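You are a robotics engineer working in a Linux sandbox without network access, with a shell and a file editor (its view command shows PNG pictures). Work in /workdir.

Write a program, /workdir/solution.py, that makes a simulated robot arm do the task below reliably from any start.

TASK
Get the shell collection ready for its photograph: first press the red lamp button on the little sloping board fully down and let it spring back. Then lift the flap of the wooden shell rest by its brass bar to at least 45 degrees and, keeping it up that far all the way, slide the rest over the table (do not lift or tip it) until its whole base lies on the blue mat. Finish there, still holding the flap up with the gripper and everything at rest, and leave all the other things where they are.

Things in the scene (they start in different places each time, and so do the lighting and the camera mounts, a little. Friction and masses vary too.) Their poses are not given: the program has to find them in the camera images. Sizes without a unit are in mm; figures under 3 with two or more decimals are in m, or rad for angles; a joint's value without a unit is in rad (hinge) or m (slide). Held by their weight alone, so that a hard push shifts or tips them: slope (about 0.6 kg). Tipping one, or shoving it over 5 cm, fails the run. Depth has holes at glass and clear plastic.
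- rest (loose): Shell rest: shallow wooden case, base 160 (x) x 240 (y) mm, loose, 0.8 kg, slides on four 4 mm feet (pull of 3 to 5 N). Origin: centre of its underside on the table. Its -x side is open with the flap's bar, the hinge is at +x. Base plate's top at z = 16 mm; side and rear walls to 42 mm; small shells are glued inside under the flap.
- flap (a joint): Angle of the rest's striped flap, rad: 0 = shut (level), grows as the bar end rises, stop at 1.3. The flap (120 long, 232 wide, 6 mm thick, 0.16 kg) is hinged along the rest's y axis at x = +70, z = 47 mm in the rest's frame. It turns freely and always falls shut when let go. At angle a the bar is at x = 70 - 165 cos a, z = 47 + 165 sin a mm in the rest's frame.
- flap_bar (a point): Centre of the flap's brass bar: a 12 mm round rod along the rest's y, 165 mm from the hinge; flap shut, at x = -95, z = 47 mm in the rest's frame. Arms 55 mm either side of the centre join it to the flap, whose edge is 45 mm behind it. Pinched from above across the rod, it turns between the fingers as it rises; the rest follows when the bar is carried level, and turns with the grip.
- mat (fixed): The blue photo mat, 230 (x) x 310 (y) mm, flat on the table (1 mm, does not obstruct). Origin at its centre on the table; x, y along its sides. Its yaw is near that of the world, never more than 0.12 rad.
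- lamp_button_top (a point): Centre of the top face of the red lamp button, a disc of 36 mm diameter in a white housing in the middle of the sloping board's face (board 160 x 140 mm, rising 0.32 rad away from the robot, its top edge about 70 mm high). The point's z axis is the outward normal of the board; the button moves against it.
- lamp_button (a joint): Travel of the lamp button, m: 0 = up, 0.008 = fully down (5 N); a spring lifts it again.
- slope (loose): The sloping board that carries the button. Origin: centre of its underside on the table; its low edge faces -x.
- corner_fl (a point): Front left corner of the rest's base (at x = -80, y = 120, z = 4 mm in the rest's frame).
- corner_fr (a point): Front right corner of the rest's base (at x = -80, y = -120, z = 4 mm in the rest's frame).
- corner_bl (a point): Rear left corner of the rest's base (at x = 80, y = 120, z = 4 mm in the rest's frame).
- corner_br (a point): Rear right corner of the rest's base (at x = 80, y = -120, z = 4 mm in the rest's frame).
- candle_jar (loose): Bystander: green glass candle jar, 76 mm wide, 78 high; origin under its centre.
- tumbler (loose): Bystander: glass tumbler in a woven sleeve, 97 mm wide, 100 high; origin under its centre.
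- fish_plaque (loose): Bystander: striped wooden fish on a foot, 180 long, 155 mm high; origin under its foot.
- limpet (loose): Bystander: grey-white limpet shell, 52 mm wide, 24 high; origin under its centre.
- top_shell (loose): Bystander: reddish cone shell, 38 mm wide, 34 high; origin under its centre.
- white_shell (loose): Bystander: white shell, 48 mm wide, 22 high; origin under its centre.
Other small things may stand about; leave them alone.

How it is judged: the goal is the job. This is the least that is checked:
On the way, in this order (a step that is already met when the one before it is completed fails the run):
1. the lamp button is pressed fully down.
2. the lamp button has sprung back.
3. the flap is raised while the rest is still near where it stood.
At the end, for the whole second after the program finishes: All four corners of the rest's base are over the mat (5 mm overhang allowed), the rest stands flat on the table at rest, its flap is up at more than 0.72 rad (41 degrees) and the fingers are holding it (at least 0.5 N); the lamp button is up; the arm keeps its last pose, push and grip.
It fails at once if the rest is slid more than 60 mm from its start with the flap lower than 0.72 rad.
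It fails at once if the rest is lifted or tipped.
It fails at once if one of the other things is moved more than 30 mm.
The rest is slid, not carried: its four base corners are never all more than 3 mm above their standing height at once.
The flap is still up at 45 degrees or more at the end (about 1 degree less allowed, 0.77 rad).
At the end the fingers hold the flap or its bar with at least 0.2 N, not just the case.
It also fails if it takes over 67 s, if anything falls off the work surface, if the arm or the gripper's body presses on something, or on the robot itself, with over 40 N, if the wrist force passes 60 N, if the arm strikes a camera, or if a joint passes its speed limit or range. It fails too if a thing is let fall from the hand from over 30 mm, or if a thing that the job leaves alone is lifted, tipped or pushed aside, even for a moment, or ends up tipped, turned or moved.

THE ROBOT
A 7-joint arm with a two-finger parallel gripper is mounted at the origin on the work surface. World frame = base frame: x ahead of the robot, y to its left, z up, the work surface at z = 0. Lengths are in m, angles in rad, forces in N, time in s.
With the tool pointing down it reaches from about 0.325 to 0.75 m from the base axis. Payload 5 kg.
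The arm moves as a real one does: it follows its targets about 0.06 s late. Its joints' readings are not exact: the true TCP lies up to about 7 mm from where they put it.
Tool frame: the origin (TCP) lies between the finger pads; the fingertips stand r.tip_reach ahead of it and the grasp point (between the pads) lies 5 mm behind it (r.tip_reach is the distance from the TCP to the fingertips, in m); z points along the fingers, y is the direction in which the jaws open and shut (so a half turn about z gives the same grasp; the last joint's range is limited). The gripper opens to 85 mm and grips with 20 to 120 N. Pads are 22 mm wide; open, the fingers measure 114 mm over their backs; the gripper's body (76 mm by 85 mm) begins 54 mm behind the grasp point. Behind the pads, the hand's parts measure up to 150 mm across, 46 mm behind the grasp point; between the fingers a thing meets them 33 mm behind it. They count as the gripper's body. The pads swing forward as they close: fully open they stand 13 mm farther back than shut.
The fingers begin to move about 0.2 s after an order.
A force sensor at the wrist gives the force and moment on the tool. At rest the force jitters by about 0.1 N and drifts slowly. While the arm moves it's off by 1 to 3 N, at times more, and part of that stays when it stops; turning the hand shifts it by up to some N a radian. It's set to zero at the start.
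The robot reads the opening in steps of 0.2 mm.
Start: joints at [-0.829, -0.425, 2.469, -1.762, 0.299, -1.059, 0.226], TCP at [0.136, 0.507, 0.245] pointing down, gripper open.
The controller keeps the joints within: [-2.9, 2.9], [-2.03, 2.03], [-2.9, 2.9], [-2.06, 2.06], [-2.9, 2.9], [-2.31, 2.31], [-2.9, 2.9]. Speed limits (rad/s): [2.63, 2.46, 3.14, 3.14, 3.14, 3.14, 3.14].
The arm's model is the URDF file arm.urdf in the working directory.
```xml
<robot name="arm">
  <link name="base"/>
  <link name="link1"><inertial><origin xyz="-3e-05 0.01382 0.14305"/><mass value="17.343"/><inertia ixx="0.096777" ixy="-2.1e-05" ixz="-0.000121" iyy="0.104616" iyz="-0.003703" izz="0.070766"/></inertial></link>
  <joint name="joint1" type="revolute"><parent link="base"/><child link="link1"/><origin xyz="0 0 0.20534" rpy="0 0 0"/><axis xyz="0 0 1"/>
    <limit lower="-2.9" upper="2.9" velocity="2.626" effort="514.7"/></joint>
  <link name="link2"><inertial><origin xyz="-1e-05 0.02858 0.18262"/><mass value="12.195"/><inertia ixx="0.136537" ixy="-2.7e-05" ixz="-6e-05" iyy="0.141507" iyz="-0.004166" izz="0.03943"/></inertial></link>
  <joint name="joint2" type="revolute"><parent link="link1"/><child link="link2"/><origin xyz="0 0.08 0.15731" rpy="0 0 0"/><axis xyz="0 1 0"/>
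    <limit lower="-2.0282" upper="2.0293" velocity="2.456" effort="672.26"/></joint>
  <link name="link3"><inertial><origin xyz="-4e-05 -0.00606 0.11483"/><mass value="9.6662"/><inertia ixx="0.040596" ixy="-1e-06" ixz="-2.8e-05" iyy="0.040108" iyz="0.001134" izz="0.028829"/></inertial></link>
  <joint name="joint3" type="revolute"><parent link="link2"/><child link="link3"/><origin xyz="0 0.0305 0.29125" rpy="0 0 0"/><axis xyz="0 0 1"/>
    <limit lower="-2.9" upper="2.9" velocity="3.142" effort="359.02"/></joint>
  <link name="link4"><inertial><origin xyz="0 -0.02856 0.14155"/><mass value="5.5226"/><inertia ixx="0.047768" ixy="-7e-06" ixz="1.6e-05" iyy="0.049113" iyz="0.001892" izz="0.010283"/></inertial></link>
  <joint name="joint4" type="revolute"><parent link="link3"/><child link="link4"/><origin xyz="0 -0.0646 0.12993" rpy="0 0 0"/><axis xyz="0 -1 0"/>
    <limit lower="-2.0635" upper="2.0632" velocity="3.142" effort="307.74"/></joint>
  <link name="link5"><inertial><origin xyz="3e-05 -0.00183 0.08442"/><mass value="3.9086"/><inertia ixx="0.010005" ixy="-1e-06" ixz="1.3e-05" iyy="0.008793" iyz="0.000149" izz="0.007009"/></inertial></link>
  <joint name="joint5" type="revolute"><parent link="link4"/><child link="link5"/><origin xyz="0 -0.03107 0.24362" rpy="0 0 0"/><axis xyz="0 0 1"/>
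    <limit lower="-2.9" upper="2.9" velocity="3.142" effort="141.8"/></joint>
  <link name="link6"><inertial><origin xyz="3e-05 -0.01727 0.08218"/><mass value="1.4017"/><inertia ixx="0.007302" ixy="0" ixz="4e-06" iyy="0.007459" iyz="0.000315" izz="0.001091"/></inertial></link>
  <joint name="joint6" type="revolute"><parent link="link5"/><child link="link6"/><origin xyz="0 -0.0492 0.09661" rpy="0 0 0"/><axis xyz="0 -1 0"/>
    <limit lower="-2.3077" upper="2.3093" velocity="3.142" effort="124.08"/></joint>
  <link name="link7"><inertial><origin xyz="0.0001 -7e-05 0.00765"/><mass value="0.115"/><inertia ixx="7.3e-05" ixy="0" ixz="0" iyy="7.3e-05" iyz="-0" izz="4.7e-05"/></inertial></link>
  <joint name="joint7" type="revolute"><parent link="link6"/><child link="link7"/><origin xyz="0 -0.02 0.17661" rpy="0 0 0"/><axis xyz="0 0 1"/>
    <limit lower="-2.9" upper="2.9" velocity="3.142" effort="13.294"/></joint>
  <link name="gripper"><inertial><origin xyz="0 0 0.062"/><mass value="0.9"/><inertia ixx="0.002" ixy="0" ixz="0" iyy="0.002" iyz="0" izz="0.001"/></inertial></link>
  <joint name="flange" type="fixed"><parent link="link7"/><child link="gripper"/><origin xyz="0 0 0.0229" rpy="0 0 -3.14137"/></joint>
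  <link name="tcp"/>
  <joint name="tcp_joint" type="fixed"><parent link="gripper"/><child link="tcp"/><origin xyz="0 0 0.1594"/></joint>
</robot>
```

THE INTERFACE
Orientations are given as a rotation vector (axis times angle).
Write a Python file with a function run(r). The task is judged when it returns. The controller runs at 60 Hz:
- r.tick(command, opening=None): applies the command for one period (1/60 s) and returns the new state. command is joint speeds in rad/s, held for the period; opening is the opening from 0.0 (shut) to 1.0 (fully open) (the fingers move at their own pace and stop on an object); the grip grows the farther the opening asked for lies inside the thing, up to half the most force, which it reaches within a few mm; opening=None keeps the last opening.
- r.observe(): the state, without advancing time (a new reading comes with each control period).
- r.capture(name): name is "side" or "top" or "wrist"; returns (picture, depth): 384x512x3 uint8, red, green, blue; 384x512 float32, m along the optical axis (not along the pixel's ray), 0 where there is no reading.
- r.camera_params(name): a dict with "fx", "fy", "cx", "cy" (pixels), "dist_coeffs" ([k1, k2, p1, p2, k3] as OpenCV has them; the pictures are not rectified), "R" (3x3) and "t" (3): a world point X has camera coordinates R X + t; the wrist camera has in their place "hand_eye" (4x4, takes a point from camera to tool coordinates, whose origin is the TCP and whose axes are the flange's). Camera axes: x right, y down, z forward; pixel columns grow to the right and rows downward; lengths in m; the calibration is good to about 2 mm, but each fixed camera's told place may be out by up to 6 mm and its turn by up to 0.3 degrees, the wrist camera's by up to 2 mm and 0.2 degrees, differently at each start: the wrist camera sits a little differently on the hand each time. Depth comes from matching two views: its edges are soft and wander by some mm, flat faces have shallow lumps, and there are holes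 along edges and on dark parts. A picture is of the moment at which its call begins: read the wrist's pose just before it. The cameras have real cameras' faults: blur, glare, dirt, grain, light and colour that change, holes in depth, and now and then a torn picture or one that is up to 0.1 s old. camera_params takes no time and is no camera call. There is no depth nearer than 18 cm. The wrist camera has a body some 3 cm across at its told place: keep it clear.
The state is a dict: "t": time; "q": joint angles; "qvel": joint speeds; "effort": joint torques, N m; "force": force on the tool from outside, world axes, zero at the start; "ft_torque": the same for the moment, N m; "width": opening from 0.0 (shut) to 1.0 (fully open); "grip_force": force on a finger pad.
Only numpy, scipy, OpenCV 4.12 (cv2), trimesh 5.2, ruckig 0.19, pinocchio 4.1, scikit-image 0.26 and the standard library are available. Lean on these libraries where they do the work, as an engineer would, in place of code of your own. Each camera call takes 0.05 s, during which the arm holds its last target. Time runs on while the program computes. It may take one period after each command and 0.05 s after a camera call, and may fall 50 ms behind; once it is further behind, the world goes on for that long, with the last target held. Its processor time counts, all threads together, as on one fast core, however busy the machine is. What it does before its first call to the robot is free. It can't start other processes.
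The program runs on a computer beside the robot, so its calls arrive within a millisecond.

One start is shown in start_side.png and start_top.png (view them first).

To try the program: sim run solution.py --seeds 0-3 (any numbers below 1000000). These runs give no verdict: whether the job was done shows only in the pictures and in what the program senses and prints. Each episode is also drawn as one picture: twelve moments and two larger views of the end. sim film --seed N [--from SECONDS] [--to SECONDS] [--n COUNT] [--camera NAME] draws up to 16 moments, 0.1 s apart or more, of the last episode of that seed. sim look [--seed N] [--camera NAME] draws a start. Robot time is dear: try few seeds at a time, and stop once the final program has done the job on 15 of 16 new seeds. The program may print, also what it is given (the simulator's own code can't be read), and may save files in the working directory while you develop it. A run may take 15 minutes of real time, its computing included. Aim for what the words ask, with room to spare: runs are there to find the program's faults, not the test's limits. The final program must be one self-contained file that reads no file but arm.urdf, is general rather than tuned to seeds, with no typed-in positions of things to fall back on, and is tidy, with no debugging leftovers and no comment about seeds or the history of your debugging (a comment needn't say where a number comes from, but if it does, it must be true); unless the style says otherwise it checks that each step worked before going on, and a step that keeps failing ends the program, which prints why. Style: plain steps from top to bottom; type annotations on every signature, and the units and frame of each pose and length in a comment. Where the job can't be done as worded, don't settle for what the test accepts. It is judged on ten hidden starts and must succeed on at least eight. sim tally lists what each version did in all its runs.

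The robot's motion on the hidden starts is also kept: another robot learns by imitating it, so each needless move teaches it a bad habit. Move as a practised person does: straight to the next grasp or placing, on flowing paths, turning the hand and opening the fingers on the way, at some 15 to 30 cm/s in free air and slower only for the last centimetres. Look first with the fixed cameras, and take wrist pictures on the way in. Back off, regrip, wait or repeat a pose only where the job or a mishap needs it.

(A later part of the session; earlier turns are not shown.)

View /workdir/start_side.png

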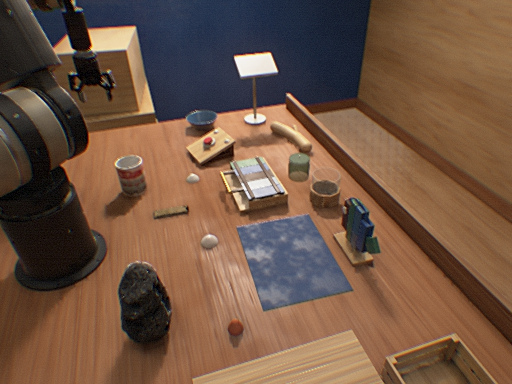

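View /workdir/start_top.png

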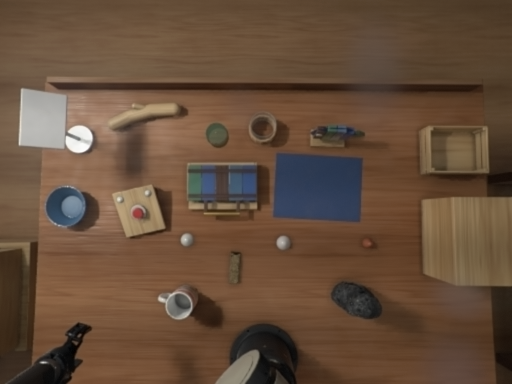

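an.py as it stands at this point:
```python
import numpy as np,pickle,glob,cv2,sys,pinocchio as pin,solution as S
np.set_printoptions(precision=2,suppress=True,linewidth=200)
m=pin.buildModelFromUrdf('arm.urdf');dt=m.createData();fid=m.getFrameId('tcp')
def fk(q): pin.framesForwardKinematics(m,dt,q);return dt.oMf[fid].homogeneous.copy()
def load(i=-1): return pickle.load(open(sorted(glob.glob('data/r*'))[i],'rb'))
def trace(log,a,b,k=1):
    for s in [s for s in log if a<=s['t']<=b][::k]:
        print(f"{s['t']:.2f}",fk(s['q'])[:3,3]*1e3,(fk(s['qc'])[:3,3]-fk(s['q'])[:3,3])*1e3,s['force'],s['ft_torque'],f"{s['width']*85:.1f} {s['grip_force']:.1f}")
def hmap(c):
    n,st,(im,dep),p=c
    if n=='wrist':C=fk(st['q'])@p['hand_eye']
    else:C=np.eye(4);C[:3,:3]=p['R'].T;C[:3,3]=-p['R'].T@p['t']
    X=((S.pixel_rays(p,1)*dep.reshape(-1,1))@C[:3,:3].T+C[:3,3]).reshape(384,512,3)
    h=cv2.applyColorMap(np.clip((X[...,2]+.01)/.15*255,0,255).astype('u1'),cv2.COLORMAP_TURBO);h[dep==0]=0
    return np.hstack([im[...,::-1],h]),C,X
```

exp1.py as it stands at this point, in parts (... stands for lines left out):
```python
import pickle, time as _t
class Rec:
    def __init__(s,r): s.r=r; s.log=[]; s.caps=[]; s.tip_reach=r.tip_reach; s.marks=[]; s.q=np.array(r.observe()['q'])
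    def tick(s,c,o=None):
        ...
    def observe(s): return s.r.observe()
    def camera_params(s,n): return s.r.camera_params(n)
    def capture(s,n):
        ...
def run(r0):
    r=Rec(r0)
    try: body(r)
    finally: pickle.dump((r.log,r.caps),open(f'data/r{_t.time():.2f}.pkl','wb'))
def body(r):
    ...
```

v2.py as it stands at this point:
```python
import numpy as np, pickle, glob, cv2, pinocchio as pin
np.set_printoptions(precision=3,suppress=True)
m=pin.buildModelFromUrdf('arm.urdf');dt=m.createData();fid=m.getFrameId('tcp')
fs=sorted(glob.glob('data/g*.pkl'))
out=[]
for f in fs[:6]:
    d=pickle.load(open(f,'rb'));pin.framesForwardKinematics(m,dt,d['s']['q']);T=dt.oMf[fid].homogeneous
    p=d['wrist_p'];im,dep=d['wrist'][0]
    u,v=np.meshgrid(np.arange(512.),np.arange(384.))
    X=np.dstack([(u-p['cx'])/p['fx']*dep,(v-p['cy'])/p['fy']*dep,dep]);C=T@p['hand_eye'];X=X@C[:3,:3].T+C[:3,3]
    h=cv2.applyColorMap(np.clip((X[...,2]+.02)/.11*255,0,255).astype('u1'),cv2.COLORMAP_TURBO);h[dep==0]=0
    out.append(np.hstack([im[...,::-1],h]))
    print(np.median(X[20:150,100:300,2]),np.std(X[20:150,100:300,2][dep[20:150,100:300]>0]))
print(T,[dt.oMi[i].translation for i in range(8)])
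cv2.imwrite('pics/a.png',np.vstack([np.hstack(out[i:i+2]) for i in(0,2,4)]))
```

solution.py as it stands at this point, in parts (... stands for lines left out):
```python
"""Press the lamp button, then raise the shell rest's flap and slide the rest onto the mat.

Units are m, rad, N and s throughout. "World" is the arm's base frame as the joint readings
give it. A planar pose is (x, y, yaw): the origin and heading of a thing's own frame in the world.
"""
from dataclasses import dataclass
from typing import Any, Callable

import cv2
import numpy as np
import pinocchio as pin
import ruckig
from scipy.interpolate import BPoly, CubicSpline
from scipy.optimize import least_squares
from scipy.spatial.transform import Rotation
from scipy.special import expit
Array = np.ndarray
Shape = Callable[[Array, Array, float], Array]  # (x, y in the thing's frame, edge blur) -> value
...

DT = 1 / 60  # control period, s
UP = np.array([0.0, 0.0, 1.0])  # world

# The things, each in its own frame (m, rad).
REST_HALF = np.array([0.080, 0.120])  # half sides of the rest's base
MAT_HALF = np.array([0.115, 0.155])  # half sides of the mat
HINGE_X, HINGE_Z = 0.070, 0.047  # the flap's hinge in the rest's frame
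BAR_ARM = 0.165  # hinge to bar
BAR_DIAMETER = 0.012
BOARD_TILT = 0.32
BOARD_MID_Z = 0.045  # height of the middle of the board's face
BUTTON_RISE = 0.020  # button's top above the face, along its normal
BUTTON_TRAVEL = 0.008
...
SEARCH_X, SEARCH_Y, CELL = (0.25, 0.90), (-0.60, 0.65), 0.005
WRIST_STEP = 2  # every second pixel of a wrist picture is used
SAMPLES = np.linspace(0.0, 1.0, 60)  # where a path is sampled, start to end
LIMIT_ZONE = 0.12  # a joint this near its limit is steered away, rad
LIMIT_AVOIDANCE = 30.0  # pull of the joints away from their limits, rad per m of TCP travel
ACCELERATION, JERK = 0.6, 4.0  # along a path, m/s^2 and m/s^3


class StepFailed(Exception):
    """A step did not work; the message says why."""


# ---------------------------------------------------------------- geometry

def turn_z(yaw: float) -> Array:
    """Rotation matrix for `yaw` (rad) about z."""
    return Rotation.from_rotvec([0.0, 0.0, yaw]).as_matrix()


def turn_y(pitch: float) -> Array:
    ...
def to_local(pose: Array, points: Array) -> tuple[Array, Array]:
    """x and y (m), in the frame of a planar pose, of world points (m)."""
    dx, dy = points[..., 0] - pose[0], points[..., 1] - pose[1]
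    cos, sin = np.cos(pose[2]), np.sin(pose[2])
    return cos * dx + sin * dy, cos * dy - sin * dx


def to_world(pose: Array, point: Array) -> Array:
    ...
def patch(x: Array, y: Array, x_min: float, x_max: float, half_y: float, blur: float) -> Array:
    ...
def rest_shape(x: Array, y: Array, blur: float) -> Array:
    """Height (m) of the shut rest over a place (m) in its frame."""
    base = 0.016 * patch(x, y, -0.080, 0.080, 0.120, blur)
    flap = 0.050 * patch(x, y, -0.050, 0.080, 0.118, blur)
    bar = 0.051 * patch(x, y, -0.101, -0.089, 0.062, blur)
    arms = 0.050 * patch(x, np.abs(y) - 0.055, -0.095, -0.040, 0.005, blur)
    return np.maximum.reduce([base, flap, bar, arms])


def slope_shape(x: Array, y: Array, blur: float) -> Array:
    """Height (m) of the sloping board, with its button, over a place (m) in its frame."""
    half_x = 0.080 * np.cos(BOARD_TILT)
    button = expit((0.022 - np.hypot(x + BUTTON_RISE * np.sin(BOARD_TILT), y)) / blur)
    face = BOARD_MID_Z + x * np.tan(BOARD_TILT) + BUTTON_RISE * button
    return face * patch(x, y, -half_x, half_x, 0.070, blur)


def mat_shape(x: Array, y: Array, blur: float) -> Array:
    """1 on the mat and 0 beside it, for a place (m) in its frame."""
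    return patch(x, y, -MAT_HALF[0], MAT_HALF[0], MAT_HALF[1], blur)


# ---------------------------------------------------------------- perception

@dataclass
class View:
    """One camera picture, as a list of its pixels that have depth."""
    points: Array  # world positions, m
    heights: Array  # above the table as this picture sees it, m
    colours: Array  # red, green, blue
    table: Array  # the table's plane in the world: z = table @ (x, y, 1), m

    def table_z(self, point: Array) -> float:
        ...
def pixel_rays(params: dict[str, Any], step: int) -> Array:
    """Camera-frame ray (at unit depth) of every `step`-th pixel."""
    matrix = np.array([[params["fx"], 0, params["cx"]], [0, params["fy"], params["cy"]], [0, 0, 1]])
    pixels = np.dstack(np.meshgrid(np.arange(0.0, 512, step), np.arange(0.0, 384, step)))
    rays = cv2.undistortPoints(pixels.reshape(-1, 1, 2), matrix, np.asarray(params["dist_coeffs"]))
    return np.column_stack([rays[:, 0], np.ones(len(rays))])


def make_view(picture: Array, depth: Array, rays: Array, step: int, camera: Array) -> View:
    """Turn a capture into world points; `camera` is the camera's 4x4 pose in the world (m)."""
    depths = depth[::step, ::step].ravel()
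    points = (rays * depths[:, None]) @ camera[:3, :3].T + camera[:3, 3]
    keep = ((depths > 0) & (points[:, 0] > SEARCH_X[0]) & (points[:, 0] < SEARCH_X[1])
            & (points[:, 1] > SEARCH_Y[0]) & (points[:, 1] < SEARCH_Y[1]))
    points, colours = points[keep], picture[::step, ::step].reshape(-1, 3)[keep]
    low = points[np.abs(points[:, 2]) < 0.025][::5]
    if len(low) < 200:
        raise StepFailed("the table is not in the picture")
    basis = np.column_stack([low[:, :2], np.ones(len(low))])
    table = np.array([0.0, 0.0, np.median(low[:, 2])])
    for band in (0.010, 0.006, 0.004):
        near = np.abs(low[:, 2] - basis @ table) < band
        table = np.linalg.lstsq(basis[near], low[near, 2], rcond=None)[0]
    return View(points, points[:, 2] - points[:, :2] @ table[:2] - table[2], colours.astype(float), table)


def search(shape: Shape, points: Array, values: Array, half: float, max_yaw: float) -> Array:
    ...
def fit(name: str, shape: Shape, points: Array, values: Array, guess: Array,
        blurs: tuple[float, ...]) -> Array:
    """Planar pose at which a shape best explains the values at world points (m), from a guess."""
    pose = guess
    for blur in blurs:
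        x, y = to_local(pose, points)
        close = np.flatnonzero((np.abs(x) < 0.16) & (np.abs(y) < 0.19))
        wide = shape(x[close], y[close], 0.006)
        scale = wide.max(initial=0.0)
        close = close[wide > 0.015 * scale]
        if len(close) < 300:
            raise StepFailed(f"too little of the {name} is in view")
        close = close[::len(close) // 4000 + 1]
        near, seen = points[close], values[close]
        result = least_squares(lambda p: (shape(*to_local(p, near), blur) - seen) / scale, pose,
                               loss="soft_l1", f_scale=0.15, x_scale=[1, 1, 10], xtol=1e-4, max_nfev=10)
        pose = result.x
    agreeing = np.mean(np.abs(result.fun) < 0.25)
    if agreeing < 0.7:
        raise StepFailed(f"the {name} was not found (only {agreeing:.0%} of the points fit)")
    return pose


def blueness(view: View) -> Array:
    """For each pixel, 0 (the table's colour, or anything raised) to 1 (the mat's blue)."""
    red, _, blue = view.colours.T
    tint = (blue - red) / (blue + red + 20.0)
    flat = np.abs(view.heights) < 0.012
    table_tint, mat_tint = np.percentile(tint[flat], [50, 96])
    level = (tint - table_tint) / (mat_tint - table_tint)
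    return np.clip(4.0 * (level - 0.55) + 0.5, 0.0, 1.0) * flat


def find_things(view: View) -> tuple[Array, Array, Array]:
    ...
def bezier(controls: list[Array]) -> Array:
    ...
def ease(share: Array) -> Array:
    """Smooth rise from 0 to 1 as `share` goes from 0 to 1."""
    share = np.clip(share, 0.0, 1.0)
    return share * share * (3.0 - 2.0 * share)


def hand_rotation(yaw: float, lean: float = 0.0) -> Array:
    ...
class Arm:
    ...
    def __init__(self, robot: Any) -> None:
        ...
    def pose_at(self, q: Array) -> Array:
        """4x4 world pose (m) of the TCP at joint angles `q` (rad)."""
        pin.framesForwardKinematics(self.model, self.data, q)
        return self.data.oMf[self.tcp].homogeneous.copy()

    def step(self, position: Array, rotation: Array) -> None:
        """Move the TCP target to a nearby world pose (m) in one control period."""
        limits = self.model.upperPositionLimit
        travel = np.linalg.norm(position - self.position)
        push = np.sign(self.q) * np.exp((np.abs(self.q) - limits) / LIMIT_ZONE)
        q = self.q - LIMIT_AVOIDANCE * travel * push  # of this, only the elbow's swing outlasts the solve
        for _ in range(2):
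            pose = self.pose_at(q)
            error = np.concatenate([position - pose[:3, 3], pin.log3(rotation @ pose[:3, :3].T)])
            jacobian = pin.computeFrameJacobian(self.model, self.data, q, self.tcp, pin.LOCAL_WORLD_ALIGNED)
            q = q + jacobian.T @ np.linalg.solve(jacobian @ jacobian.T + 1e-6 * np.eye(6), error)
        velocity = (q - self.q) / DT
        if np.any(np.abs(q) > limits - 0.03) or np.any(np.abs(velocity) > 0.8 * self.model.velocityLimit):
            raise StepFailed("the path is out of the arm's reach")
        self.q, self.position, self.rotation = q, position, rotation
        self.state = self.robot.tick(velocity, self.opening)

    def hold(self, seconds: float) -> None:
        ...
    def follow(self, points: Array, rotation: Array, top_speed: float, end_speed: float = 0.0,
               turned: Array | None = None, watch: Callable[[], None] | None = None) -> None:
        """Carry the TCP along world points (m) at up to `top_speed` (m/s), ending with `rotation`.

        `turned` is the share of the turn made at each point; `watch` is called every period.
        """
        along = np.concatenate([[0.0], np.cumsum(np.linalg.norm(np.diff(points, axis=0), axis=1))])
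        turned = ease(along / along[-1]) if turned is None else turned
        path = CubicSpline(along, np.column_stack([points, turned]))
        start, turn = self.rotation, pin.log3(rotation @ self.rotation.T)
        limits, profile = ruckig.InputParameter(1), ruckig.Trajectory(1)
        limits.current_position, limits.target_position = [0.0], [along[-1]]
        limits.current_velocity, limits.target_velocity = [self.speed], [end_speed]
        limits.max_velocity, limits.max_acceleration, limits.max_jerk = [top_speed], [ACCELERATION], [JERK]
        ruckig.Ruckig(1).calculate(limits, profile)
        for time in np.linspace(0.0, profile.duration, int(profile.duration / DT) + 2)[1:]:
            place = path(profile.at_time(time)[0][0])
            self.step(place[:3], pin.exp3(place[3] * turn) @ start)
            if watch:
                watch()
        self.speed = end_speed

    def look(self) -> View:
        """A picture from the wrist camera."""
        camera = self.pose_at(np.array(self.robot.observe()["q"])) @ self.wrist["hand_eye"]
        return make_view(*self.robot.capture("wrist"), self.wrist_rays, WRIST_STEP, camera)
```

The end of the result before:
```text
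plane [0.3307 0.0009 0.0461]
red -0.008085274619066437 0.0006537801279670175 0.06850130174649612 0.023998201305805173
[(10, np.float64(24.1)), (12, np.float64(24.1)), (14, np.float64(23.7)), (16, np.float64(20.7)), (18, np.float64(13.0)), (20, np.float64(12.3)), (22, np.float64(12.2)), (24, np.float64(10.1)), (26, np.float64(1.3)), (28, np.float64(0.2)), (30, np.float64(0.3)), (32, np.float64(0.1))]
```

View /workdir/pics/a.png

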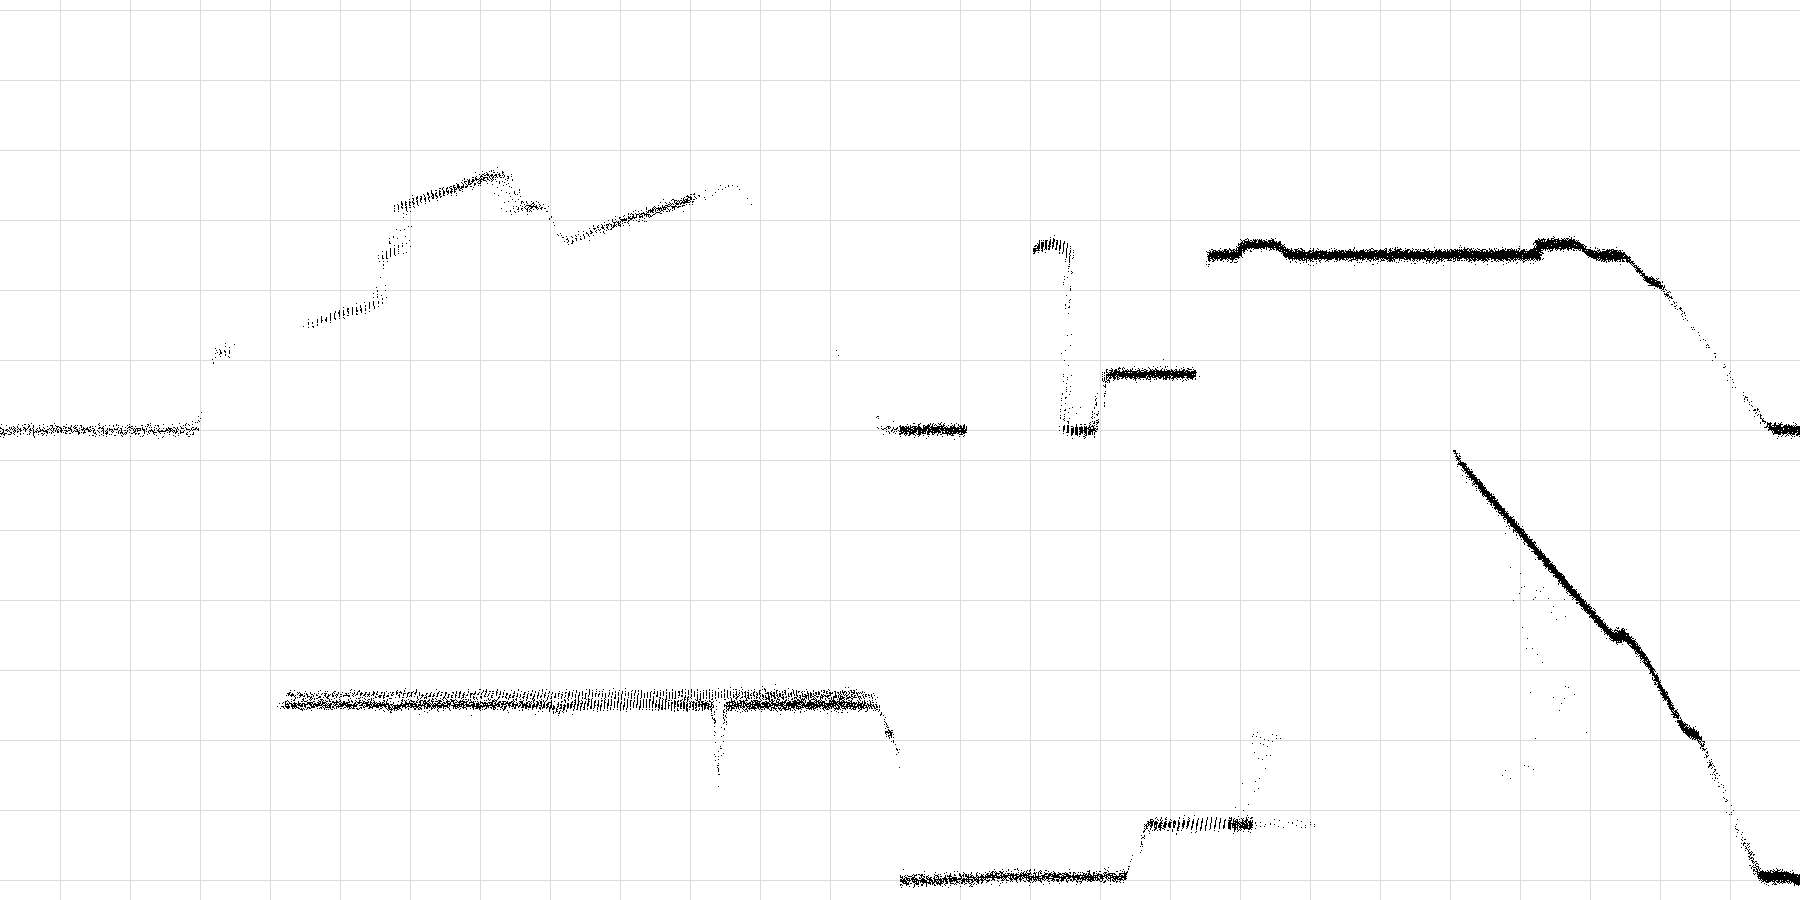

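```bash
cd /workdir; cat > solution.py <<'E'
"""Press the lamp button, then raise the shell rest's flap and slide the rest onto the mat.

Units are m, rad, N and s throughout. "World" is the arm's base frame. A planar pose is
(x, y, yaw): the origin and heading, in the world, of a thing's own frame.
The job itself is run(), at the end of the file.
"""
from dataclasses import dataclass
from typing import Any, Callable, TypeVar

import cv2
import numpy as np
import pinocchio as pin
import ruckig
from scipy.interpolate import BPoly, CubicSpline
from scipy.optimize import least_squares
from scipy.spatial.transform import Rotation
from scipy.special import expit

Array = np.ndarray
Shape = Callable[[Array, Array, float], Array]  # (x, y in a thing's frame, edge blur; m) -> value
Result = TypeVar("Result")

cv2.setNumThreads(1)

DT = 1 / 60  # control period, s
UP = np.array([0.0, 0.0, 1.0])  # world
ATTEMPTS = 3  # of any one step

# The things, each in its own frame (m, rad).
REST_HALF = np.array([0.080, 0.120])  # half sides of the rest's base
MAT_HALF = np.array([0.115, 0.155])  # half sides of the mat
HINGE_X, HINGE_Z = 0.070, 0.047  # the flap's hinge in the rest's frame
FLAP_HALF_WIDTH, FLAP_HALF_THICKNESS = 0.116, 0.003
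BAR_ARM, BAR_RADIUS = 0.165, 0.006  # hinge to bar; the rod
BOARD_TILT, BOARD_MID_Z = 0.32, 0.046  # the board's slope; height of the middle of its face
BUTTON_RISE, BUTTON_TRAVEL = 0.024, 0.008  # along the face's normal: face to button top; stroke

# Perception.
SEARCH_X, SEARCH_Y = (0.25, 0.90), (-0.60, 0.65)  # part of the table that is searched, world, m
CELL = 0.005  # side of a cell of the table's chart, m
WRIST_STEP = 2  # every second pixel of a wrist picture is used
LOOK_DISTANCE = 0.10  # wrist pictures are taken this far short of the contact, m

# Motion of the TCP.
FREE_SPEED, WORK_SPEED, LOOK_SPEED = 0.28, 0.17, 0.09  # m/s
ACCELERATION, JERK = 0.45, 1.6  # along a path, m/s^2 and m/s^3
SAMPLES = np.linspace(0.0, 1.0, 60)  # where a path is sampled, start to end
LIMIT_ZONE = 0.12  # a joint about this near its limit is steered away from it, rad
LIMIT_AVOIDANCE = 30.0  # strength of that steering, rad per m of TCP travel
PRESS_LEAN, BAR_LEAN = 0.12, -0.15  # fingertips swung away from the robot, rad; these spare the elbow
MAX_FORCE = 25.0  # a path is given up at this wrist force, N

# The gripper.
FULL_GAP = 0.085  # between the open pads, m
GRASP_SETBACK = 0.005  # of the grasp point behind the TCP, m
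APPROACH_GAP = 0.038  # lets one finger in between the bar and the flap's edge, m
LIGHT_GAP, FIRM_GAP = 0.0108, 0.0095  # asked for on the rod, m: so that it can turn; to steer the rest

FLAP_GOAL, FLAP_LEAST = 0.96, np.radians(45.0)  # rad


class StepFailed(Exception):
    """A step did not work; the message says why."""


# ---------------------------------------------------------------- geometry

def turn_z(yaw: float) -> Array:
    """Rotation matrix for `yaw` (rad) about z."""
    return Rotation.from_rotvec([0.0, 0.0, yaw]).as_matrix()


def hand_rotation(yaw: float, lean: float) -> Array:
    """World rotation of the tool: fingers down, jaws opening along the heading `yaw` (rad),
    fingertips swung that way by `lean` (rad)."""
    down = np.array([[0.0, 1.0, 0.0], [1.0, 0.0, 0.0], [0.0, 0.0, -1.0]])
    return Rotation.from_euler("ZY", [yaw, -lean]).as_matrix() @ down


def to_local(pose: Array, points: Array) -> tuple[Array, Array]:
    """x and y (m), in the frame of a planar pose, of world points (m)."""
    dx, dy = points[..., 0] - pose[0], points[..., 1] - pose[1]
    cos, sin = np.cos(pose[2]), np.sin(pose[2])
    return cos * dx + sin * dy, cos * dy - sin * dx


def to_world(pose: Array, points: Array) -> Array:
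    """World positions (m) of points (m) given in the frame of a planar pose."""
    return points @ turn_z(pose[2]).T + [pose[0], pose[1], 0.0]


def bezier(controls: list[Array]) -> Array:
    """World points (m) along the Bezier curve with these world control points (m)."""
    return BPoly(np.array(controls)[:, None, :], [0.0, 1.0])(SAMPLES)


def ease(share: Array) -> Array:
    """Smooth rise from 0 to 1 as `share` goes from 0 to 1."""
    share = np.clip(share, 0.0, 1.0)
    return share * share * (3.0 - 2.0 * share)


# ---------------------------------------------------------------- shapes seen from above

def patch(x: Array, y: Array, x_min: float, x_max: float, half_y: float, blur: float) -> Array:
    """1 inside a rectangle (m, in the frame of x and y) and 0 outside, edges softened over `blur` (m)."""
    return expit(np.minimum(np.minimum(x - x_min, x_max - x), half_y - np.abs(y)) / blur)


def rest_shape(x: Array, y: Array, blur: float) -> Array:
    """Height (m) of the shut rest over a place (m) in its frame."""
    base = 0.016 * patch(x, y, -REST_HALF[0], REST_HALF[0], REST_HALF[1], blur)
    flap = 0.050 * patch(x, y, -0.050, REST_HALF[0], REST_HALF[1], blur)
    bar = 0.051 * patch(x, y, -0.101, -0.089, 0.060, blur)
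    arms = 0.050 * patch(x, np.abs(y) - 0.055, -0.095, -0.040, 0.005, blur)
    return np.maximum.reduce([base, flap, bar, arms])


def slope_shape(x: Array, y: Array, blur: float) -> Array:
    """Height (m) of the sloping board, with its button, over a place (m) in its frame."""
    half_x, sin = 0.080 * np.cos(BOARD_TILT), np.sin(BOARD_TILT)
    housing = expit((0.025 - np.hypot(x + BUTTON_RISE / 2 * sin, y)) / blur)
    button = expit((0.018 - np.hypot(x + BUTTON_RISE * sin, y)) / blur)
    face = BOARD_MID_Z + x * np.tan(BOARD_TILT) + BUTTON_RISE / 2 * (housing + button)
    return face * patch(x, y, -half_x, half_x, 0.070, blur)


def mat_shape(x: Array, y: Array, blur: float) -> Array:
    """1 on the mat and 0 beside it, for a place (m) in its frame."""
    return patch(x, y, -MAT_HALF[0], MAT_HALF[0], MAT_HALF[1], blur)


# ---------------------------------------------------------------- perception

@dataclass
class View:
    """One camera picture, as a list of its pixels that have depth."""
    points: Array  # world positions, m
    heights: Array  # above the table as this picture sees it, m
    colours: Array  # red, green, blue
    table: Array  # the table's plane in the world: z = table @ (x, y, 1), m

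    def place(self, pose: Array, point: Array) -> Array:
        """World position (m) of a point (m) in the frame of a thing standing on the table at `pose`."""
        world = to_world(pose, point)
        return world + UP * (self.table @ [world[0], world[1], 1.0])


@dataclass
class Scene:
    """What the top camera shows at the start."""
    slope: Array  # planar pose
    rest: Array  # planar pose
    mat: Array  # planar pose
    obstacles: Array  # world x, y (m) of the places where something other than the rest stands


def pixel_rays(params: dict[str, Any], step: int) -> Array:
    """Camera-frame ray (at unit depth) of every `step`-th pixel."""
    matrix = np.array([[params["fx"], 0, params["cx"]], [0, params["fy"], params["cy"]], [0, 0, 1]])
    pixels = np.dstack(np.meshgrid(np.arange(0.0, 512, step), np.arange(0.0, 384, step)))
    rays = cv2.undistortPoints(pixels.reshape(-1, 1, 2), matrix, np.asarray(params["dist_coeffs"]))
    return np.column_stack([rays[:, 0], np.ones(len(rays))])


def make_view(picture: Array, depth: Array, rays: Array, step: int, camera: Array) -> View:
    """Turn a capture into world points; `camera` is the camera's 4x4 pose in the world (m)."""
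    depths = depth[::step, ::step].ravel()
    points = (rays * depths[:, None]) @ camera[:3, :3].T + camera[:3, 3]
    keep = ((depths > 0) & (points[:, 0] > SEARCH_X[0]) & (points[:, 0] < SEARCH_X[1])
            & (points[:, 1] > SEARCH_Y[0]) & (points[:, 1] < SEARCH_Y[1]))
    points, colours = points[keep], picture[::step, ::step].reshape(-1, 3)[keep]
    low = points[np.abs(points[:, 2]) < 0.025][::5]
    if len(low) < 200:
        raise StepFailed("the table is not in the picture")
    basis = np.column_stack([low[:, :2], np.ones(len(low))])
    table = np.array([0.0, 0.0, np.median(low[:, 2])])
    for band in (0.010, 0.006, 0.004):
        near = np.abs(low[:, 2] - basis @ table) < band
        table = np.linalg.lstsq(basis[near], low[near, 2], rcond=None)[0]
    return View(points, points[:, 2] - points[:, :2] @ table[:2] - table[2], colours.astype(float), table)


def make_chart(points: Array, values: Array) -> Array:
    """Smoothed grid over the searched table (rows along world x) of the values at world points (m)."""
    size = (round(np.ptp(SEARCH_X) / CELL) + 1, round(np.ptp(SEARCH_Y) / CELL) + 1)
    cells = np.round((points[:, :2] - [SEARCH_X[0], SEARCH_Y[0]]) / CELL).astype(int)
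    index = np.ravel_multi_index(tuple(cells.T), size)
    count, total = (cv2.blur(np.bincount(index, weights, np.prod(size)).reshape(size), (3, 3))
                    for weights in (np.ones(len(index)), values))
    return (total / np.maximum(count, 1e-3)).astype(np.float32)


def search(shape: Shape, chart: Array, radius: float, max_yaw: float) -> Array:
    """Rough planar pose of a shape of at most `radius` (m), by template matching in a chart."""
    reach = round(radius / CELL)
    chart = cv2.copyMakeBorder(chart, reach, reach, reach, reach, cv2.BORDER_CONSTANT, value=0)
    grid = np.moveaxis(np.mgrid[-reach:reach + 1, -reach:reach + 1], 0, -1) * CELL
    matches = []
    for yaw in np.arange(-max_yaw, max_yaw + 0.01, 0.15):
        template = shape(*to_local(np.array([0.0, 0.0, yaw]), grid), CELL / 2).astype(np.float32)
        mask = cv2.dilate((template > 0.2 * template.max()).astype(np.float32), np.ones((9, 9)))
        misfit, _, (col, row), _ = cv2.minMaxLoc(cv2.matchTemplate(chart, template, cv2.TM_SQDIFF, mask=mask))
        matches.append((misfit, SEARCH_X[0] + row * CELL, SEARCH_Y[0] + col * CELL, yaw))
    return np.array(min(matches)[1:])


def fit(name: str, shape: Shape, points: Array, values: Array, guess: Array, blurs: tuple[float, float]) -> Array:
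    """Planar pose, near the planar pose `guess`, at which a shape best explains the values at world
    points (m); fitted first with the coarser and then with the finer edge blur (m)."""
    x, y = to_local(guess, points)
    nearby = np.flatnonzero((np.abs(x) < 0.17) & (np.abs(y) < 0.21))
    pose = guess
    for blur in blurs:
        outline = shape(*to_local(pose, points[nearby]), 0.006)
        scale = outline.max(initial=1e-6)
        used = nearby[outline > 0.015 * scale]
        if np.count_nonzero(values[used] > 0.25 * scale) < 150:
            raise StepFailed(f"too little of the {name} is in view")
        used = used[::len(used) // 3000 + 1]
        places, seen = points[used], values[used]
        result = least_squares(lambda trial: (shape(*to_local(trial, places), blur) - seen) / scale, pose,
                               loss="soft_l1", f_scale=0.15, x_scale=[1, 1, 10], xtol=1e-4, max_nfev=10)
        pose = result.x
    agreeing = np.mean(np.abs(result.fun) < 0.25)
    if agreeing < 0.75 or np.linalg.norm(pose[:2] - guess[:2]) > 0.035:
        raise StepFailed(f"the {name} was not found ({agreeing:.0%} of the points fit)")
    return pose


def blueness(view: View) -> Array:
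    """For each pixel, 0 (the table's colour, or anything raised) to 1 (the mat's blue)."""
    red, _, blue = view.colours.T
    tint = (blue - red) / (blue + red + 20.0)
    flat = np.abs(view.heights) < 0.012
    table_tint, mat_tint = np.percentile(tint[flat], [50, 96])
    level = (tint - table_tint) / (mat_tint - table_tint)
    return np.clip(4.0 * (level - 0.55) + 0.5, 0.0, 1.0) * flat


def read_scene(view: View) -> Scene:
    """Find the board and the rest by their heights, and the mat by its colour."""
    heights, blue = np.clip(view.heights, 0.0, 0.12), blueness(view)
    relief, blurs = make_chart(view.points, heights), (0.004, 0.002)
    slope = fit("board", slope_shape, view.points, heights, search(slope_shape, relief, 0.13, 0.60), blurs)
    rest = fit("rest", rest_shape, view.points, heights, search(rest_shape, relief, 0.17, 0.45), blurs)
    mat_guess = search(mat_shape, make_chart(view.points, blue), 0.20, 0.0)
    mat = fit("mat", mat_shape, view.points, blue, mat_guess, blurs)
    raised = np.argwhere(relief > 0.012) * CELL + [SEARCH_X[0], SEARCH_Y[0]]
    others = rest_shape(*to_local(rest, raised), 0.006) < 0.0005
    return Scene(slope, rest, mat, raised[others])


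def read_open_rest(view: View, guess: Array) -> tuple[Array, float]:
    """The rest's planar pose and its flap's angle (rad), from the raised flap's face in a wrist
    picture; `guess` is the planar pose at which the rest is expected."""
    x, y = to_local(guess, view.points)
    face = (view.heights > 0.072) & (view.heights < 0.14) & (x > -0.03) & (x < 0.08) & (np.abs(y) < 0.17)
    if np.count_nonzero(face) < 60:
        raise StepFailed("the raised flap is not in view")
    x, y = x[face], y[face]
    basis = np.column_stack([np.ones(len(x)), view.heights[face] - HINGE_Z, y])
    start = np.array([HINGE_X, -1.0 / np.tan(FLAP_GOAL), 0.0])
    plane = least_squares(lambda trial: basis @ trial - x, start, loss="cauchy", f_scale=0.001)
    foot, run_per_rise, skew = plane.x
    angle = float(np.arctan2(1.0, -run_per_rise))
    on_face = np.abs(plane.fun) < 0.002
    if on_face.mean() < 0.5:
        raise StepFailed("the raised flap was not recognised")
    shift = [foot - FLAP_HALF_THICKNESS / np.sin(angle) - HINGE_X, y[on_face].max() - FLAP_HALF_WIDTH, 0.0]
    return np.append(to_world(guess, np.array(shift))[:2], guess[2] - skew), angle


# ---------------------------------------------------------------- the arm

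class Arm:
    """Cartesian control of the TCP, and the robot's senses."""

    def __init__(self, robot: Any) -> None:
        self.model = pin.buildModelFromUrdf("arm.urdf")
        self.data = self.model.createData()
        self.tcp = self.model.getFrameId("tcp")
        self.robot = robot
        self.top, self.wrist = robot.camera_params("top"), robot.camera_params("wrist")
        self.top_rays, self.wrist_rays = pixel_rays(self.top, 1), pixel_rays(self.wrist, WRIST_STEP)
        self.state = robot.observe()
        self.q = np.array(self.state["q"])  # joint targets, rad
        start = self.pose_at(self.q)
        self.position, self.rotation = start[:3, 3], start[:3, :3]  # TCP target in the world, m
        self.speed = 0.0  # of the TCP target along its path, m/s
        self.gap = FULL_GAP  # asked of the fingers, m

    def pose_at(self, q: Array) -> Array:
        """4x4 world pose (m) of the TCP at joint angles `q` (rad)."""
        pin.framesForwardKinematics(self.model, self.data, q)
        return self.data.oMf[self.tcp].homogeneous.copy()

    def measured_position(self) -> Array:
        """World position (m) of the TCP by the joints' readings."""
        return self.pose_at(np.array(self.state["q"]))[:3, 3]

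    def step(self, position: Array, rotation: Array) -> None:
        """Move the TCP target to a nearby world pose (m) in one control period."""
        limits = self.model.upperPositionLimit
        crowding = np.sign(self.q) * np.exp((np.abs(self.q) - limits) / LIMIT_ZONE)
        # Of this nudge away from the limits, only the elbow's swing outlasts the solve below.
        q = self.q - LIMIT_AVOIDANCE * np.linalg.norm(position - self.position) * crowding
        for _ in range(2):
            pose = self.pose_at(q)
            error = np.concatenate([position - pose[:3, 3], pin.log3(rotation @ pose[:3, :3].T)])
            jacobian = pin.computeFrameJacobian(self.model, self.data, q, self.tcp, pin.LOCAL_WORLD_ALIGNED)
            q = q + jacobian.T @ np.linalg.solve(jacobian @ jacobian.T + 1e-6 * np.eye(6), error)
        velocity = (q - self.q) / DT
        if np.any(np.abs(q) > limits - 0.01) or np.any(np.abs(velocity) > 0.8 * self.model.velocityLimit):
            self.speed = 0.0
            raise StepFailed("the path is out of the arm's reach")
        self.q, self.position, self.rotation = q, position, rotation
        self.state = self.robot.tick(velocity, self.gap / FULL_GAP)

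    def hold(self, seconds: float, until: Callable[[], bool] | None = None) -> None:
        """Keep the TCP target where it is for some time (s), or until a condition is met."""
        self.speed = 0.0
        for _ in range(round(seconds / DT)):
            if until and until():
                return
            self.step(self.position, self.rotation)

    def follow(self, points: Array, rotation: Array, top_speed: float, end_speed: float = 0.0,
               turned: Array | None = None, watch: Callable[[], None] | None = None) -> None:
        """Carry the TCP along world points (m) at up to `top_speed` (m/s), turning it to the world
        `rotation`. `turned` is the share of that turn made at each point; `watch` runs every period."""
        along = np.concatenate([[0.0], np.cumsum(np.linalg.norm(np.diff(points, axis=0), axis=1))])
        path = CubicSpline(along, np.column_stack([points, ease(along / along[-1]) if turned is None else turned]))
        start, turn = self.rotation, pin.log3(rotation @ self.rotation.T)
        request, profile = ruckig.InputParameter(1), ruckig.Trajectory(1)
        request.current_position, request.target_position = [0.0], [along[-1]]
        request.current_velocity, request.target_velocity = [self.speed], [end_speed]
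        request.max_velocity, request.max_acceleration, request.max_jerk = [top_speed], [ACCELERATION], [JERK]
        ruckig.Ruckig(1).calculate(request, profile)
        self.speed = 0.0  # stays so if the path is broken off
        for time in np.linspace(0.0, profile.duration, int(profile.duration / DT) + 2)[1:]:
            place = path(profile.at_time(time)[0][0])
            self.step(place[:3], pin.exp3(place[3] * turn) @ start)
            if self.speed_blocked(place[:3]):
                raise StepFailed("the hand ran into something")
            if watch:
                watch()
        self.speed = end_speed

    def look_from_top(self) -> View:
        """A picture from the top camera."""
        camera = np.eye(4)
        camera[:3, :3] = np.transpose(self.top["R"])
        camera[:3, 3] = -camera[:3, :3] @ self.top["t"]
        return make_view(*self.robot.capture("top"), self.top_rays, 1, camera)

    def look_from_wrist(self) -> View:
        """A picture from the wrist camera."""
        camera = self.pose_at(np.array(self.robot.observe()["q"])) @ self.wrist["hand_eye"]
        return make_view(*self.robot.capture("wrist"), self.wrist_rays, WRIST_STEP, camera)

    def holds_bar(self) -> bool:
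        """Whether the pads are pressing on something as thick as the rod."""
        return self.state["grip_force"] > 5.0 and abs(self.state["width"] * FULL_GAP - 2 * BAR_RADIUS) < 0.004


# ---------------------------------------------------------------- the steps

def persist(what: str, attempt: Callable[[], Result]) -> Result:
    """Do a step, again if it fails; give up after ATTEMPTS failures."""
    for _ in range(ATTEMPTS):
        try:
            return attempt()
        except StepFailed as failure:
            reason = failure
            print(f"Could not {what}: {reason}.")
    raise StepFailed(f"could not {what} in {ATTEMPTS} tries: {reason}")


def look_closely(arm: Arm, name: str, shape: Shape, guess: Array) -> tuple[Array, View]:
    """Planar pose of a thing expected at the planar pose `guess`, and the wrist picture showing it."""
    def attempt() -> tuple[Array, View]:
        view = arm.look_from_wrist()
        return fit(name, shape, view.points, view.heights, guess, (0.003, 0.001)), view
    return persist(f"see the {name}", attempt)


def swoop(arm: Arm, goal: Array, outward: Array, departure: Array, rotation: Array) -> None:
    """Fly to LOOK_DISTANCE short of the world point `goal` (m), arriving against the world unit vector
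    `outward` and still moving; leave towards the world offset `departure` (m)."""
    lookout = goal + LOOK_DISTANCE * outward
    controls = [arm.position, arm.position + departure, lookout + 0.08 * outward, lookout]
    if np.linalg.norm(lookout - arm.position) > LOOK_DISTANCE + 0.05:
        arm.follow(bezier(controls), rotation, FREE_SPEED, LOOK_SPEED)
    elif np.linalg.norm(lookout - arm.position) > 0.03:  # backing off for another try
        arm.follow(bezier([arm.position, lookout]), rotation, WORK_SPEED)


def close_in(arm: Arm, goal: Array, outward: Array, rotation: Array, end_speed: float = 0.0,
             watch: Callable[[], None] | None = None) -> None:
    """Go on to the world point `goal` (m), keeping to the line along the world unit vector `outward`."""
    lead = 0.3 * np.linalg.norm(goal - arm.position) * outward
    controls = [arm.position, arm.position - lead, goal + 1.5 * lead, goal + 0.7 * lead, goal]
    arm.follow(bezier(controls), rotation, WORK_SPEED, end_speed, ease(1.4 * SAMPLES), watch)


def press_button(arm: Arm, slope: Array) -> None:
    """Press the button to its stop with the shut fingertips and feel it follow them back up."""
    tilt = np.array([-np.sin(BOARD_TILT), 0.0, np.cos(BOARD_TILT)])  # the face's normal, board frame
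    button = BOARD_MID_Z * UP + BUTTON_RISE * tilt  # centre of the button's top, board frame, m
    rotation = hand_rotation(slope[2], PRESS_LEAN)
    tips = arm.robot.tip_reach * rotation[:, 2]  # TCP to fingertips, world, m
    normal = turn_z(slope[2]) @ tilt  # world

    arm.gap = 0.0
    goal = to_world(slope, button) - tips
    swoop(arm, goal, normal, (goal - arm.position) * [0.4, 0.4, 0.0], rotation)
    slope, view = look_closely(arm, "board", slope_shape, slope)
    goal = view.place(slope, button) - tips  # world TCP position at the first touch, m
    close_in(arm, goal + 0.008 * normal, normal, rotation, end_speed=0.025)

    def depth() -> float:
        """How far (m) the TCP is past `goal`, along the stroke."""
        return float((goal - arm.measured_position()) @ normal)

    def touching() -> bool:
        return arm.state["grip_force"] > 0.3

    # The stop is hard, so the stroke slows to a creep just before it is due.
    first_touch, bottomed = np.inf, False
    force_at_touch = arm.state["force"] @ normal
    while not bottomed and (goal - arm.position) @ normal < BUTTON_TRAVEL + 0.012:
        if not touching():
            first_touch, force_at_touch = np.inf, arm.state["force"] @ normal
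        elif first_touch == np.inf:
            first_touch = depth()
        speed = np.clip(5.0 * (first_touch + BUTTON_TRAVEL - 0.001 - depth()), 0.003, 0.025)
        arm.step(arm.position - speed * DT * normal, rotation)
        bottomed = arm.state["force"] @ normal - force_at_touch > 8.0
    bottom = depth()

    rebounds = [0.0]  # how far (m) above its stop the button was still felt

    def feel() -> None:
        if touching():
            rebounds.append(bottom - depth())

    arm.speed = 0.0
    arm.follow(bezier([arm.position, arm.position + 0.024 * normal]), rotation, WORK_SPEED, 0.07, watch=feel)
    stroke = max(bottom - first_touch, 0.0)
    if not bottomed or stroke < 0.7 * BUTTON_TRAVEL:
        arm.hold(0.2)
        raise StepFailed("the button's stroke and stop were not felt")
    if max(rebounds) < 0.6 * BUTTON_TRAVEL:
        arm.hold(0.2)
        raise StepFailed("the button did not spring back")
    print(f"Button pressed {stroke * 1e3:.1f} mm to its stop; it came back {max(rebounds) * 1e3:.1f} mm.")


def raise_flap(arm: Arm, rest: Array) -> Array:
    """Pinch the bar and swing the flap up. Takes the rest's planar pose by the top camera and returns
    its planar pose by the wrist camera."""
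    bar = np.array([HINGE_X - BAR_ARM, 0.0, HINGE_Z])  # the shut flap's bar, rest frame, m
    rotation = hand_rotation(rest[2], BAR_LEAN)
    if arm.gap > 0.0:  # the fingers may be on the bar from a failed try
        arm.gap = APPROACH_GAP
        arm.hold(0.6)
    arm.gap = APPROACH_GAP
    swoop(arm, to_world(rest, bar), -rotation[:, 2], 0.09 * UP - [0.025, 0.0, 0.0], rotation)
    rest, view = look_closely(arm, "rest", rest_shape, rest)
    rotation = hand_rotation(rest[2], BAR_LEAN)
    grasp = view.place(rest, bar) + GRASP_SETBACK * rotation[:, 2]  # world TCP position, m

    def shut_on_arrival() -> None:
        if np.linalg.norm(arm.position - grasp) < 0.005:  # the fingers take 0.2 s to start
            arm.gap = LIGHT_GAP

    close_in(arm, grasp, -rotation[:, 2], rotation, watch=shut_on_arrival)
    arm.hold(1.2, until=arm.holds_bar)
    if not arm.holds_bar():
        raise StepFailed("the fingers missed the bar")

    # The bar's arc in the rest's frame (m); the hand rises a little more, as the rod rolls down a pad.
    angles = FLAP_GOAL * SAMPLES
    arc = np.column_stack([BAR_ARM * (1 - np.cos(angles)), 0 * angles, BAR_ARM * np.sin(angles)])
    roll = np.outer(BAR_RADIUS * angles, -rotation[:, 2])  # world, m
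    arm.follow(grasp + arc @ turn_z(rest[2]).T + roll, rotation, WORK_SPEED)
    if not arm.holds_bar():
        raise StepFailed("the bar slipped out of the fingers")
    return rest


def plan_slide(start: Array, goal: Array, obstacles: Array) -> Array:
    """Planar poses of the rest from `start` to `goal`: straight, or bowed a little to keep clear of
    the obstacles (world x, y in m)."""
    straight = start + (goal - start) * np.column_stack([SAMPLES, SAMPLES, ease(1.6 * SAMPLES)])
    heading = (goal - start)[:2]
    bulge = np.outer(np.sin(np.pi * SAMPLES), [-heading[1], heading[0], 0.0])
    obstacles = obstacles[np.linalg.norm(obstacles - (start + goal)[:2] / 2, axis=1) < 0.35]

    def cost(bow: float) -> float:
        gaps = [np.hypot(*np.maximum(np.abs(to_local(pose, obstacles)) - REST_HALF[:, None], 0.0)).min(initial=1.0)
                for pose in (straight + bow * bulge)[::5]]
        return float(np.sum(np.maximum(0.045 - np.array(gaps), 0.0) ** 2) + 0.02 * bow ** 2)

    return straight + min(np.linspace(-0.06, 0.06, 7), key=cost) * bulge


def slide(arm: Arm, poses: Array) -> None:
    """Carry the bar level, so that the rest, now at the first of the planar poses, runs through them."""
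    grip = np.array([*to_local(poses[0], arm.position), arm.position[2]])  # the TCP, rest frame, m
    turns = poses[:, 2] - poses[0, 2]

    def keep_hold() -> None:
        if not arm.holds_bar():
            raise StepFailed("the bar slipped out of the fingers during the slide")

    arm.gap = FIRM_GAP
    arm.follow(np.array([to_world(pose, grip) for pose in poses]), turn_z(turns[-1]) @ arm.rotation,
               WORK_SPEED, turned=turns / (turns[-1] or 1.0), watch=keep_hold)


def margin_on_mat(rest: Array, mat: Array) -> float:
    """Least distance (m) of a corner of the rest's base inside the mat's edge; both are planar poses."""
    corners = np.array([[x, y, 0.0] for x in (-REST_HALF[0], REST_HALF[0]) for y in (-REST_HALF[1], REST_HALF[1])])
    return float(np.min(MAT_HALF[:, None] - np.abs(to_local(mat, to_world(rest, corners)))))


def slide_onto_mat(arm: Arm, route: Array) -> None:
    """Slide the rest along a route of planar poses that ends at the mat's, and check how it stands."""
    mat = route[-1]
    for _ in range(ATTEMPTS):
        slide(arm, route)
        arm.hold(0.25)
        rest, angle = persist("see the raised flap", lambda: read_open_rest(arm.look_from_wrist(), mat))
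        margin = margin_on_mat(rest, mat)
        if angle < FLAP_LEAST:
            raise StepFailed(f"the flap has sunk to {np.degrees(angle):.0f} degrees")
        if margin > 0.010:
            print(f"Done: the base is {margin * 1e3:.0f} mm inside the mat's edge, "
                  f"the flap is held at {np.degrees(angle):.0f} degrees.")
            return
        route = rest + np.outer(SAMPLES, mat - rest)
    raise StepFailed("the rest would not come to lie on the mat")


def run(r: Any) -> None:
    """Do the job."""
    arm = Arm(r)
    try:
        scene = persist("find the things", lambda: read_scene(arm.look_from_top()))
        route = plan_slide(scene.rest, scene.mat, scene.obstacles)
        persist("press the button", lambda: press_button(arm, scene.slope))
        rest = persist("raise the flap", lambda: raise_flap(arm, scene.rest))
        # The wrist camera's correction to the rest's place holds for the mat too; that to its yaw fades out.
        fade = np.column_stack([np.ones((len(route), 2)), 1.0 - ease(1.6 * SAMPLES)])
        slide_onto_mat(arm, route + (rest - scene.rest) * fade)
    except StepFailed as failure:
        print(f"Stopped: {failure}.")
E
python - <<'E'
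s=open('/workdir/solution.py').read()
s=s.replace("""            if self.speed_blocked(place[:3]):
""","""            if self.state["force"] @ (previous - self.position) > MAX_FORCE * np.linalg.norm(previous - self.position):
""").replace("""            place = path(profile.at_time(time)[0][0])
""","""            previous, place = self.position, path(profile.at_time(time)[0][0])
""").replace("""            if self.state["force"] @ (previous - self.position) > MAX_FORCE * np.linalg.norm(previous - self.position):
""","""            advance = self.position - previous
            if -self.state["force"] @ advance > MAX_FORCE * np.linalg.norm(advance):
""").replace("a path is given up at this wrist force, N","a path is given up when this force opposes it, N")
open('/workdir/solution.py','w').write(s)
E
cat > rec.py <<'E'

import pickle, time as _t
class Rec:
    def __init__(s,r): s.r=r; s.log=[]; s.caps=[]; s.tip_reach=r.tip_reach; s.q=None
    def tick(s,c,o=None):
        if s.q is None: s.q=np.array(s.r.observe()['q'])
        st=s.r.tick(c,o); s.q=s.q+np.array(c)/60; s.log.append(dict(st,qc=s.q.copy(),o=o)); return st
    def observe(s): return s.r.observe()
    def camera_params(s,n): return s.r.camera_params(n)
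    def capture(s,n):
        st=s.r.observe(); c=s.r.capture(n); s.caps.append((n,st,c,s.r.camera_params(n))); return c
_run=run
def run(r0):
    r=Rec(r0)
    try: _run(r); r.capture('side')
    finally:
        f=f'data/r{_t.time():.2f}.pkl'; print(f); pickle.dump((r.log,r.caps),open(f,'wb'))
E
python - <<'E'
from an import *
import time
np.set_printoptions(precision=4)
log,caps=load()
def view(c,st=2):
    _,C,X=hmap(c);return S.make_view(*c[2],S.pixel_rays(c[3],st),st,C)
print(S.read_open_rest(view(caps[5]),np.array([0.6013,-0.1906,0.0551])))
print(S.read_open_rest(view(caps[5]),np.array([0.61,-0.17,0.1])))
print(S.read_open_rest(view(caps[3]),np.array([0.5917,0.0979,-0.1869])))
for d in(0,.012,-.012):
  v=view(caps[1]);t=time.time();print(S.fit('b',S.slope_shape,v.points,v.heights,np.array([0.5572+d,0.4389-d,0.2214]),(.003,.001)),time.time()-t)
  v=view(caps[2]);t=time.time();print(S.fit('b',S.rest_shape,v.points,v.heights,np.array([0.5891+d,0.0977+d,-0.2009]),(.003,.001)),time.time()-t)
for f in sorted(glob.glob('data/g*.pkl')):
    d=pickle.load(open(f,'rb'));sc=S.read_scene(view(('top',0,d['top'][0],d['top_p']),1))
    rt=S.plan_slide(sc.rest,sc.mat,sc.obstacles)
    g=[np.hypot(*np.maximum(np.abs(S.to_local(p,sc.obstacles))-S.REST_HALF[:,None],0)).min() for p in rt[::6]]
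    print(sc.rest,sc.mat,round(rt[30,0]-(rt[0,0]+rt[-1,0])/2,3),np.round(np.array(g)*1e3))
E
```

```text
(array([ 0.6131, -0.1932,  0.0533]), 0.8566903904921165)
(array([ 0.6144, -0.1951,  0.0533]), 0.85614533672079)
(array([ 0.6015,  0.0925, -0.182 ]), 0.8662770884226393)
[0.557  0.4367 0.2061] 0.05092620849609375
[ 0.5917  0.0972 -0.1936] 0.0684659481048584
[0.5568 0.4366 0.2119] 0.06210064888000488
[ 0.5914  0.0967 -0.1964] 0.05336809158325195
[0.5573 0.4368 0.2039] 0.060417890548706055
[ 0.5917  0.0974 -0.1917] 0.0747065544128418
[ 0.5683  0.1008 -0.1825] [ 0.5886 -0.2065 -0.1098] 0.0 [60. 47. 49. 58. 66. 72. 67. 67. 73. 77.]
[ 0.5543 -0.2331  0.0579] [ 0.5546  0.0904 -0.0846] 0.0 [66. 59. 62. 65. 65. 64. 61. 58. 55. 56.]
[ 0.5655 -0.2262  0.2038] [ 0.578   0.158  -0.0249] 0.0 [76. 54. 56. 68. 74. 77. 76. 76. 76. 75.]
[ 0.589   0.0971 -0.197 ] [ 0.5986 -0.1908  0.0523] 0.0 [69. 70. 65. 61. 61. 62. 54. 53. 54. 54.]
[ 0.6012  0.1181 -0.1722] [ 0.5809 -0.2326 -0.0842] -0.0 [71. 70. 66. 63. 62. 62. 61. 66. 82. 81.]
[ 0.5512 -0.2337 -0.0918] [ 0.5979  0.1394 -0.1129] 0.0 [61. 63. 65. 66. 67. 64. 64. 63. 63. 62.]
[ 0.581   0.1016 -0.0453] [ 0.6095 -0.2163 -0.0363] 0.0 [66. 62. 58. 54. 49. 46. 43. 50. 52. 48.]
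[ 0.5698 -0.1978 -0.1198] [0.5885 0.1457 0.0802] 0.0 [81. 85. 82. 82. 76. 78. 78. 73. 69. 64.]
[0.5698 0.1527 0.1213] [ 0.6015 -0.2362 -0.034 ] 0.0 [61. 74. 77. 79. 77. 72. 67. 64. 61. 56.]
[ 0.5962 -0.1878  0.1269] [0.6071 0.1028 0.1001] 0.0 [82. 77. 72. 68. 64. 61. 61. 58. 54. 50.]
[ 0.6037  0.094  -0.1392] [ 0.5768 -0.2498  0.0859] -0.0 [63. 60. 58. 59. 63. 67. 69. 75. 81. 86.]
[ 0.5509  0.1124 -0.1806] [ 0.5534 -0.1923 -0.0879] 0.0 [80. 59. 49. 52. 59. 63. 67. 70. 73. 76.]
```

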